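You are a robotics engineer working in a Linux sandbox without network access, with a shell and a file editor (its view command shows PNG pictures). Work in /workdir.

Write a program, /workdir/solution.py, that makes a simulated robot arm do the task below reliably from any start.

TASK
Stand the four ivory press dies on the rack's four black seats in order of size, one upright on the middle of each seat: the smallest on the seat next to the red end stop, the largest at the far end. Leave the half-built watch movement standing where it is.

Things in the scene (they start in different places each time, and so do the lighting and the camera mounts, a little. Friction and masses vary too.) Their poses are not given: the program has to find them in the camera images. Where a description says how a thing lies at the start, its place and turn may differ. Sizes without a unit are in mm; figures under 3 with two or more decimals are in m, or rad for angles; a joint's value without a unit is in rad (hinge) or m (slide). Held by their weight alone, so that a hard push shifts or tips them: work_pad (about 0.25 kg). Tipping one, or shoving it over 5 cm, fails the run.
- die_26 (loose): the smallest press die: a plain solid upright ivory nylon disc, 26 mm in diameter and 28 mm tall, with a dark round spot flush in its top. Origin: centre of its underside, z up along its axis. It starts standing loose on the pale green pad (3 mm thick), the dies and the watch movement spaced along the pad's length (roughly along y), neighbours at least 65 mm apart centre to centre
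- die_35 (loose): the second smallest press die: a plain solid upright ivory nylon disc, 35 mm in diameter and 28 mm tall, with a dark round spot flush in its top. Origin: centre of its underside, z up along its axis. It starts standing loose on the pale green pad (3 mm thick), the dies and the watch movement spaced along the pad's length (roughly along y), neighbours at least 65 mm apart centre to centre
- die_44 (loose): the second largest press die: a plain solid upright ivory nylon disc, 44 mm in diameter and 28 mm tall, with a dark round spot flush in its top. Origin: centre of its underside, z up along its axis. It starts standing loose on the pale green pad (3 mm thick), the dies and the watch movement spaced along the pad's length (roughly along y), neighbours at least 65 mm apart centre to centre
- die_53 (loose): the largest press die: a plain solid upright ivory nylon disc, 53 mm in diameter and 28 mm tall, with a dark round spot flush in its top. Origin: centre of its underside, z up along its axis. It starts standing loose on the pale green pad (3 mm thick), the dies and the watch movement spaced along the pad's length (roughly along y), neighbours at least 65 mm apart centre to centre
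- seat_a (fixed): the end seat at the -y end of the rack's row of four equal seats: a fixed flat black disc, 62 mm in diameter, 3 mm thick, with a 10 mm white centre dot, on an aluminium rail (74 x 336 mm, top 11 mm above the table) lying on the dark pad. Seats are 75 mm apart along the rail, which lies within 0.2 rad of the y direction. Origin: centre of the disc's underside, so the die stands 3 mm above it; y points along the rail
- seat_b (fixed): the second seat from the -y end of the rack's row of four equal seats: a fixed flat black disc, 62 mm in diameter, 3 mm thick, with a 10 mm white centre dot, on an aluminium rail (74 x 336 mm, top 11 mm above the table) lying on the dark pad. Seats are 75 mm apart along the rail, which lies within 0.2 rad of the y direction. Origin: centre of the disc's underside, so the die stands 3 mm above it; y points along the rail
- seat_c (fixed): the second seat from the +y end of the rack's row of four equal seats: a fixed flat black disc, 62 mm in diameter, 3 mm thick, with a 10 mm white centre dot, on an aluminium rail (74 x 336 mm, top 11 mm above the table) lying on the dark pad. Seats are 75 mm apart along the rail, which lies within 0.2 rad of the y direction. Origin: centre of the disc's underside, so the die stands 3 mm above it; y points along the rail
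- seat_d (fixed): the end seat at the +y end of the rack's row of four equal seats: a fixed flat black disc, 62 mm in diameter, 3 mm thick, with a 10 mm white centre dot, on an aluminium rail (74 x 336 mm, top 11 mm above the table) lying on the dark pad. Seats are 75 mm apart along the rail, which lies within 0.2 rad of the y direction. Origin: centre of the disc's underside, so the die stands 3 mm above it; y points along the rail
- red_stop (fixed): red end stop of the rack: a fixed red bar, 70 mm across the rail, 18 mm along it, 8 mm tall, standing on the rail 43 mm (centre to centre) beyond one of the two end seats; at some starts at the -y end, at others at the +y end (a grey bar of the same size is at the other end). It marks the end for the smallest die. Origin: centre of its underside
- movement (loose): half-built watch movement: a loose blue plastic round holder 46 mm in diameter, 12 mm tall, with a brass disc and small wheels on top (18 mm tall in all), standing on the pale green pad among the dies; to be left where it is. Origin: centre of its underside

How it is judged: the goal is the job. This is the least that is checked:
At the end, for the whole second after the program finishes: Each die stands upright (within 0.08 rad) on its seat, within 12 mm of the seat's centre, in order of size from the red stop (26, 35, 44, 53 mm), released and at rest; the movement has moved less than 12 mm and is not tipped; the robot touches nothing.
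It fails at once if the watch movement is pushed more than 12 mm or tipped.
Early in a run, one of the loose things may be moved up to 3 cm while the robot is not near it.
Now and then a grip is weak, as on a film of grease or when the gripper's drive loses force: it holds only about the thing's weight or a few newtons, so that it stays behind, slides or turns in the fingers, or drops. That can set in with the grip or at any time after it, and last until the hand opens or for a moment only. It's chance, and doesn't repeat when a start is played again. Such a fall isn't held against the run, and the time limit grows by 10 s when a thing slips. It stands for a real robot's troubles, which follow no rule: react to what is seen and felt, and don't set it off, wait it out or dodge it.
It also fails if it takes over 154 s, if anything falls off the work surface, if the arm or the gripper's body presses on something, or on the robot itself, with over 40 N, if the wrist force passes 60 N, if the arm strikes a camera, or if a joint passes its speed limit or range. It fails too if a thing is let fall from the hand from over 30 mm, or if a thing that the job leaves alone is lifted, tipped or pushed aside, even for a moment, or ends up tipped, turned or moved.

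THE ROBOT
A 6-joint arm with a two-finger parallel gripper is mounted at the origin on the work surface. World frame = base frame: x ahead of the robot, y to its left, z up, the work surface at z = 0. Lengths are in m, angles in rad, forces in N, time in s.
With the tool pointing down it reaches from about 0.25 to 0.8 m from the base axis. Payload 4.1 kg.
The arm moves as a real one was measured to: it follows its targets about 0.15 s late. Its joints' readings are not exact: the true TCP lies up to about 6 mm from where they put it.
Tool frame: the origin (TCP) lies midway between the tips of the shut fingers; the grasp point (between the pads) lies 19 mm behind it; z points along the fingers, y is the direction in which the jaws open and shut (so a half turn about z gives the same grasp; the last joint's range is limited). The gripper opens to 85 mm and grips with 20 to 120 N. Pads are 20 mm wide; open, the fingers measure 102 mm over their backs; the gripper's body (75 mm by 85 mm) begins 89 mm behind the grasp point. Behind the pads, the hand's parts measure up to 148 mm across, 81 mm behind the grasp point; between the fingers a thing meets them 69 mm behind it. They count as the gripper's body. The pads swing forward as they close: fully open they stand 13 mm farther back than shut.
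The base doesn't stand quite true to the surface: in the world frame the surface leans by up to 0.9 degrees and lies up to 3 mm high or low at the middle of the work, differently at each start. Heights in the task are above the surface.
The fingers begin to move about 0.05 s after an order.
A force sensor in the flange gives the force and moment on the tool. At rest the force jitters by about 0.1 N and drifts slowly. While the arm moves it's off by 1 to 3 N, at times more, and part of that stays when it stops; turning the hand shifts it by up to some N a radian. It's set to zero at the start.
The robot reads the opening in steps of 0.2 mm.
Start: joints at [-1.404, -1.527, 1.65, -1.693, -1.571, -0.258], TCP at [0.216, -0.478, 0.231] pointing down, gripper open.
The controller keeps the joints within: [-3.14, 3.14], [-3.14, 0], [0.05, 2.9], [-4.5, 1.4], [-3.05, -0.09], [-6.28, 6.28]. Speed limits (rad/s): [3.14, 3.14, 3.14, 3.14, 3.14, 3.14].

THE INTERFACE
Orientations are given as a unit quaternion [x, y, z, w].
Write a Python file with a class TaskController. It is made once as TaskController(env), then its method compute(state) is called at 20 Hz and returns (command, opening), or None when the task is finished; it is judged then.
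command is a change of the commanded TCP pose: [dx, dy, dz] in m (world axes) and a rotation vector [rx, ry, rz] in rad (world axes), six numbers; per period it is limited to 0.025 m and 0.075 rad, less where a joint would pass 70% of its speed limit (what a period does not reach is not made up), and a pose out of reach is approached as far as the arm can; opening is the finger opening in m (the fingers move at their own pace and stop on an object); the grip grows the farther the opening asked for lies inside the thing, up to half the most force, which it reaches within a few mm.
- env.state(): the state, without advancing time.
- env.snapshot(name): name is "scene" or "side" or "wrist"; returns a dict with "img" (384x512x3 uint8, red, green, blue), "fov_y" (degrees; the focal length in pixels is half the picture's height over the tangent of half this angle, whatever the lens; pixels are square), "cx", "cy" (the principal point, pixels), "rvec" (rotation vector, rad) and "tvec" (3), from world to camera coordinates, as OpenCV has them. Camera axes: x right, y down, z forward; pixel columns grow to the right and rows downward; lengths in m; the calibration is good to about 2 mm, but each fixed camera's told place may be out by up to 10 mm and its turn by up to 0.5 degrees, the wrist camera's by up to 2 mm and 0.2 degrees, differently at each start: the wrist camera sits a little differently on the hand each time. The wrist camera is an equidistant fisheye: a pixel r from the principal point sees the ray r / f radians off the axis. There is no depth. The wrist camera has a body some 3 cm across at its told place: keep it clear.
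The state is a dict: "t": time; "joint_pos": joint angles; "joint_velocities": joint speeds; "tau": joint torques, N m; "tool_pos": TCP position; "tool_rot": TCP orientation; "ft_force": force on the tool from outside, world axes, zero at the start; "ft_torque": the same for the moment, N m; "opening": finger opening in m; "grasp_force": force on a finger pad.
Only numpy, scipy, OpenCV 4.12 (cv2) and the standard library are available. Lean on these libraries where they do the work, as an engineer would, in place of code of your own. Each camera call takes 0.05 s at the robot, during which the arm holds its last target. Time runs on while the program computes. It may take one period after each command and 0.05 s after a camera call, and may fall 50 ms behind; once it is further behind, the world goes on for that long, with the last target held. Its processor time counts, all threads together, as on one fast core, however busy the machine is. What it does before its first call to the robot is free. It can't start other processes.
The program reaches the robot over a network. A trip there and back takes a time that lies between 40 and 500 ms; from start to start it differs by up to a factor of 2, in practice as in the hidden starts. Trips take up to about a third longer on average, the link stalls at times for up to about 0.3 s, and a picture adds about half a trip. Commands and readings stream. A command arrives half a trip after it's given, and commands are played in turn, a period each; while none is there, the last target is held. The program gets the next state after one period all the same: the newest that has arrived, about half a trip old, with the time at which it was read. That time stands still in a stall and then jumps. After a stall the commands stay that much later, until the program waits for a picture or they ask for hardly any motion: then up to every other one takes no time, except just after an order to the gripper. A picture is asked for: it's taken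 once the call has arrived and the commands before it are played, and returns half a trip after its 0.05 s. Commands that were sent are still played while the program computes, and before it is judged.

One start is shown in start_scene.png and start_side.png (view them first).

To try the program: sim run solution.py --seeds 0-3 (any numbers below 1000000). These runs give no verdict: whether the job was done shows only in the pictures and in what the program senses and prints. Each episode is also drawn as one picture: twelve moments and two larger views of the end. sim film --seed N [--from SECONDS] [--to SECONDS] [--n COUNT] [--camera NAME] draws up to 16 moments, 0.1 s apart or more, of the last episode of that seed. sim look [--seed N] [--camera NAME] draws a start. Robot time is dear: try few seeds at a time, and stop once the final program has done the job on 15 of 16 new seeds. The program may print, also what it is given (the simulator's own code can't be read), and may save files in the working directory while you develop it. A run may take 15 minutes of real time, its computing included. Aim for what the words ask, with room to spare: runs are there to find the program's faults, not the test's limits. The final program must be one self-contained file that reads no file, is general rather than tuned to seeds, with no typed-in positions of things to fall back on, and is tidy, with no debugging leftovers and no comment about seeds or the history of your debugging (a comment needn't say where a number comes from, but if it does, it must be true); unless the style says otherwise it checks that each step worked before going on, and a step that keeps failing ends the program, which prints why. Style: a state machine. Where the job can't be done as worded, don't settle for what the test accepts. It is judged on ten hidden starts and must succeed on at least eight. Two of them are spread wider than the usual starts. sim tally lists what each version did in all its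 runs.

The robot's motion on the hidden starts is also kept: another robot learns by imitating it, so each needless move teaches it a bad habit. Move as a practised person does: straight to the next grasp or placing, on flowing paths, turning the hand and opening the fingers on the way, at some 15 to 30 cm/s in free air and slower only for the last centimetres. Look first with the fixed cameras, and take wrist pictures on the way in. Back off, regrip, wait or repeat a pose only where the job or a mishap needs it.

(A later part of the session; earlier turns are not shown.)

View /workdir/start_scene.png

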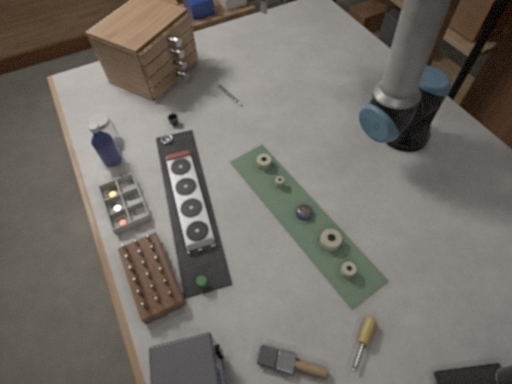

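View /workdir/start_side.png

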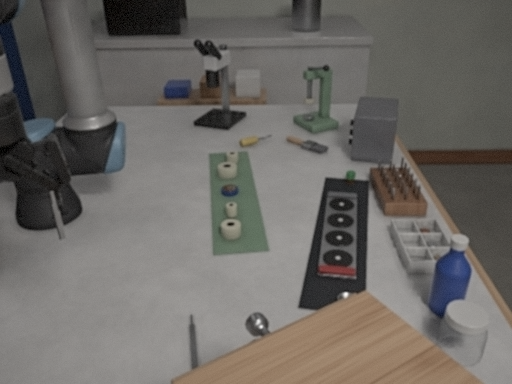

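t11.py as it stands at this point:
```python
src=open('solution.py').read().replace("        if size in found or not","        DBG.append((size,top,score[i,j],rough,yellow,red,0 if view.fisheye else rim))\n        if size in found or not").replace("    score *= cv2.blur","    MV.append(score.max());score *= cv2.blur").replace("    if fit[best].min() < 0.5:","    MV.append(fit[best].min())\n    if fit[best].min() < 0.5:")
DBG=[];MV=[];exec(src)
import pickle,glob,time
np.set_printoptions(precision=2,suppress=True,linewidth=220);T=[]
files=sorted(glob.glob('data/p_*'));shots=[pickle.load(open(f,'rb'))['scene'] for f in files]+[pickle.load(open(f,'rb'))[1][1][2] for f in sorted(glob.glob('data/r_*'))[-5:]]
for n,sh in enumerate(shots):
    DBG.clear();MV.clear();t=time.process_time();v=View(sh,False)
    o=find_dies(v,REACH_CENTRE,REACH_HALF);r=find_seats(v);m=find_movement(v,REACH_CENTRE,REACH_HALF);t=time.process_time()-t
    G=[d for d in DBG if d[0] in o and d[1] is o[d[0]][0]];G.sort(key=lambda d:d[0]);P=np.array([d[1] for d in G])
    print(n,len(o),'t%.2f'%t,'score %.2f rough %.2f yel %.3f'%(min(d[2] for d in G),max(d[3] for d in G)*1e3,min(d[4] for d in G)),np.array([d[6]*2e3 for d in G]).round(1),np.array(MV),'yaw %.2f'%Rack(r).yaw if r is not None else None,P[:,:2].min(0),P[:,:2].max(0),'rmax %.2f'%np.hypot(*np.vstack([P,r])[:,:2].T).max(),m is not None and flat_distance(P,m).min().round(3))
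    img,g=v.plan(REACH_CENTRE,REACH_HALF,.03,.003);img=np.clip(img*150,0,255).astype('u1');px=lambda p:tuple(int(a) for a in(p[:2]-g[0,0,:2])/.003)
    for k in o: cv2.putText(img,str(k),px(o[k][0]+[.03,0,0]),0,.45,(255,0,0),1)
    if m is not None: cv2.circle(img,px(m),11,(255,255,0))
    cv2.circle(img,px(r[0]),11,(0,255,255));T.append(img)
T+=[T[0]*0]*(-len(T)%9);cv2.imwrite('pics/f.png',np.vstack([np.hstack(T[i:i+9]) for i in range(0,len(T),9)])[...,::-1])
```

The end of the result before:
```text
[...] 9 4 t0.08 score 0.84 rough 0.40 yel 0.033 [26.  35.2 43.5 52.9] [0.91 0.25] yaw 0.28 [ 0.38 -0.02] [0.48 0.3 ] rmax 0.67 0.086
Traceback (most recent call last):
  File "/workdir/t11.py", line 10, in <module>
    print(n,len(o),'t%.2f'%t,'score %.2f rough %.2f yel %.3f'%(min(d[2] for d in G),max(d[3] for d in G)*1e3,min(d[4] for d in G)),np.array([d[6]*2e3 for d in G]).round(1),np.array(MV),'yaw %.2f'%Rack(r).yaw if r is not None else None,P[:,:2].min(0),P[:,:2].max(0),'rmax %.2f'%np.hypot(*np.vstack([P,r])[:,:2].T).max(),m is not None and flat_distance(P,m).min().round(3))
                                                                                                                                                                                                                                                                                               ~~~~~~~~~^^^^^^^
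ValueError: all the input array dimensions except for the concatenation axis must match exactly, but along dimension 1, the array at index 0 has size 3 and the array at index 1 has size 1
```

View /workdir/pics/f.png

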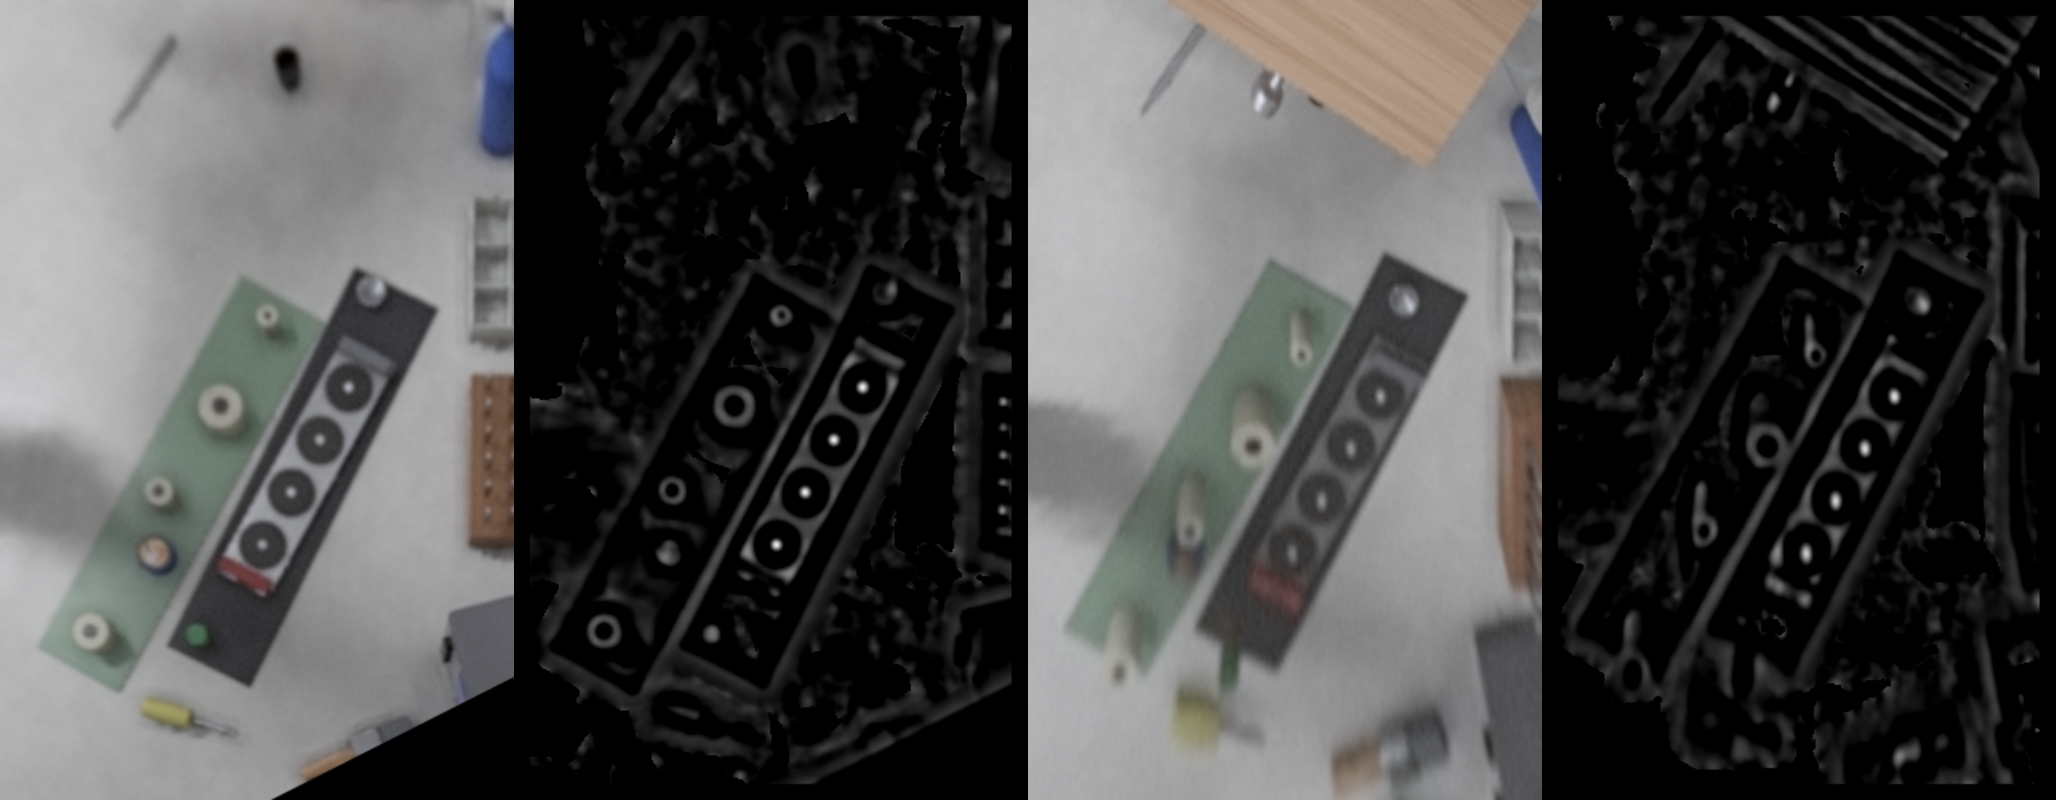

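```bash
cd /workdir; sed -i "s/np.vstack(\[P,r\])/np.vstack([P,P if r is None else r])/; s/    cv2.circle(img,px(r\[0\]),11,(0,255,255));T.append(img)/    r is None or cv2.circle(img,px(r[0]),11,(0,255,255));T.append(img)/" t11.py; python3 t11.py | tail -35
```

View /workdir/pics/f.png

```text
10 4 t0.08 score 0.74 rough 0.50 yel 0.019 [25.8 34.5 43.9 52.1] [0.17 0.17] None [ 0.62 -0.28] [ 0.66 -0.04] rmax 0.68 0.127
11 4 t0.07 score 0.79 rough 0.34 yel 0.047 [25.9 32.5 42.8 51.4] [0.78 0.17] yaw 0.18 [ 0.49 -0.1 ] [0.56 0.2 ] rmax 0.70 0.118
12 4 t0.08 score 0.74 rough 0.43 yel 0.019 [26.7 34.1 43.1 52.2] [0.91 0.23] yaw 0.17 [ 0.56 -0.17] [0.62 0.25] rmax 0.65 0.106
13 4 t0.08 score 0.65 rough 0.68 yel 0.056 [26.1 34.7 41.8 54.2] [0.91 0.19] yaw 0.12 [ 0.43 -0.3 ] [0.49 0.03] rmax 0.66 0.071
14 3 t0.08 score 0.73 rough 0.55 yel 0.034 [33.1 43.3 52. ] [0.85 0.  ] yaw 0.08 [ 0.51 -0.19] [0.52 0.14] rmax 0.66 False
15 4 t0.08 score 0.80 rough 0.49 yel 0.048 [25.5 34.3 42.2 50.6] [0.92 0.18] yaw 0.27 [ 0.46 -0.19] [0.57 0.1 ] rmax 0.65 0.097
16 4 t0.08 score 0.69 rough 0.53 yel 0.018 [24.7 33.7 42.6 51.9] [0.9  0.23] yaw 0.23 [ 0.43 -0.22] [0.51 0.03] rmax 0.65 0.162
17 4 t0.08 score 0.81 rough 0.43 yel 0.028 [25.8 34.1 43.9 52.2] [0.52 0.14] yaw -0.11 [ 0.67 -0.11] [0.68 0.24] rmax 0.71 0.071
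18 4 t0.08 score 0.75 rough 0.25 yel 0.031 [24.8 33.6 42.4 51.3] [0.91 0.25] yaw 0.24 [ 0.54 -0.05] [0.69 0.18] rmax 0.69 0.119
19 2 t0.08 score 0.79 rough 0.45 yel 0.036 [34.  41.8] [0.87 0.01] yaw -0.36 [ 0.48 -0.04] [0.51 0.05] rmax 0.67 False
20 4 t0.08 score 0.56 rough 0.40 yel 0.032 [26.6 34.7 42.9 52.5] [0.92 0.14] yaw 0.21 [ 0.43 -0.22] [0.49 0.1 ] rmax 0.71 0.089
21 4 t0.08 score 0.80 rough 0.47 yel 0.035 [25.6 33.9 42.4 51.3] [0.91 0.16] yaw -0.09 [ 0.44 -0.12] [0.5  0.23] rmax 0.67 0.088
22 4 t0.08 score 0.71 rough 0.54 yel 0.047 [26.6 34.5 42.7 52.2] [0.88 0.29] yaw 0.00 [ 0.6  -0.23] [0.65 0.1 ] rmax 0.65 0.083
23 4 t0.08 score 0.66 rough 0.20 yel 0.037 [26.2 33.9 42.9 52.4] [0.89 0.21] yaw 0.29 [ 0.5  -0.06] [0.61 0.2 ] rmax 0.61 0.122
24 4 t0.08 score 0.78 rough 0.53 yel 0.035 [25.7 33.8 43.2 52.1] [0.92 0.23] yaw 0.26 [ 0.51 -0.19] [0.57 0.15] rmax 0.71 0.076
25 4 t0.07 score 0.76 rough 0.36 yel 0.051 [25.8 34.3 41.5 52.4] [0.92 0.09] yaw -0.13 [ 0.51 -0.23] [0.56 0.21] rmax 0.71 0.128
26 4 t0.08 score 0.78 rough 0.40 yel 0.022 [24.6 33.5 42.5 51.7] [0.85 0.2 ] yaw -0.14 [ 0.53 -0.13] [0.62 0.26] rmax 0.68 0.079
27 4 t0.08 score 0.80 rough 0.32 yel 0.042 [25.3 34.4 43.4 52.6] [0.88 0.2 ] yaw -0.26 [ 0.5  -0.09] [0.6  0.18] rmax 0.70 0.127
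28 4 t0.08 score 0.66 rough 0.51 yel 0.024 [24.9 34.  42.6 52.7] [0.89 0.17] yaw -0.24 [ 0.44 -0.12] [0.47 0.26] rmax 0.66 0.097
29 4 t0.08 score 0.73 rough 0.28 yel 0.052 [25.3 34.5 43.5 52.1] [0.92 0.23] yaw 0.46 [0.36 0.02] [0.51 0.31] rmax 0.67 0.09
30 4 t0.07 score 0.65 rough 0.37 yel 0.027 [25.4 34.  42.8 51.8] [0.9  0.24] yaw 0.03 [ 0.46 -0.28] [0.49 0.16] rmax 0.64 0.07
31 4 t0.08 score 0.79 rough 0.29 yel 0.035 [26.2 34.5 43.7 52.7] [0.89 0.29] yaw 0.25 [ 0.63 -0.13] [0.67 0.27] rmax 0.69 0.078
32 4 t0.08 score 0.68 rough 0.42 yel 0.023 [25.  33.5 42.3 52.4] [0.83 0.  ] yaw 0.04 [ 0.59 -0.21] [0.67 0.19] rmax 0.69 False
33 4 t0.08 score 0.76 rough 0.32 yel 0.030 [26.3 34.  42.9 52.4] [0.9  0.12] yaw -0.18 [ 0.5  -0.06] [0.58 0.24] rmax 0.67 0.09
34 4 t0.08 score 0.69 rough 0.44 yel 0.048 [26.6 33.5 43.4 51.9] [0.92 0.17] yaw -0.20 [ 0.51 -0.22] [0.54 0.16] rmax 0.70 0.103
35 4 t0.08 score 0.78 rough 0.35 yel 0.056 [25.3 34.1 43.4 51.7] [0.91 0.11] yaw 0.23 [ 0.4  -0.09] [0.52 0.33] rmax 0.68 0.073
36 4 t0.08 score 0.75 rough 0.27 yel 0.034 [25.6 34.1 43.7 52.7] [0.75 0.14] yaw -0.05 [ 0.56 -0.16] [0.65 0.25] rmax 0.65 0.099
37 4 t0.08 score 0.79 rough 0.48 yel 0.043 [25.2 33.8 43.3 51.8] [0.86 0.17] yaw -0.22 [ 0.57 -0.19] [0.66 0.15] rmax 0.68 0.099
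38 4 t0.08 score 0.79 rough 0.52 yel 0.016 [25.5 34.5 43.1 52.5] [0.91 0.13] yaw 0.12 [ 0.57 -0.21] [0.64 0.2 ] rmax 0.67 0.102
39 4 t0.08 score 0.74 rough 0.48 yel 0.021 [27.8 34.3 42.1 51.6] [0.87 0.13] yaw -0.11 [ 0.47 -0.25] [0.53 0.16] rmax 0.66 0.105
40 4 t0.08 score 0.58 rough 0.57 yel 0.017 [24.7 33.5 43.3 52. ] [0.92 0.03] yaw 0.05 [ 0.4  -0.11] [0.53 0.28] rmax 0.68 False
41 4 t0.08 score 0.64 rough 0.49 yel 0.018 [26.8 34.7 43.1 50.7] [0.9  0.19] yaw 0.12 [ 0.55 -0.21] [0.67 0.11] rmax 0.70 0.082
42 4 t0.08 score 0.73 rough 0.44 yel 0.028 [26.3 33.4 42.4 52.9] [0.91 0.18] yaw 0.50 [ 0.34 -0.09] [0.56 0.29] rmax 0.65 0.074
43 4 t0.08 score 0.74 rough 0.28 yel 0.026 [26.3 34.3 43.2 51.3] [0.92 0.13] yaw 0.01 [ 0.4  -0.15] [0.51 0.21] rmax 0.71 0.078
44 4 t0.08 score 0.75 rough 0.45 yel 0.035 [26.4 34.  42.5 52.3] [0.83 0.17] yaw 0.18 [ 0.59 -0.12] [0.69 0.29] rmax 0.70 0.1
```

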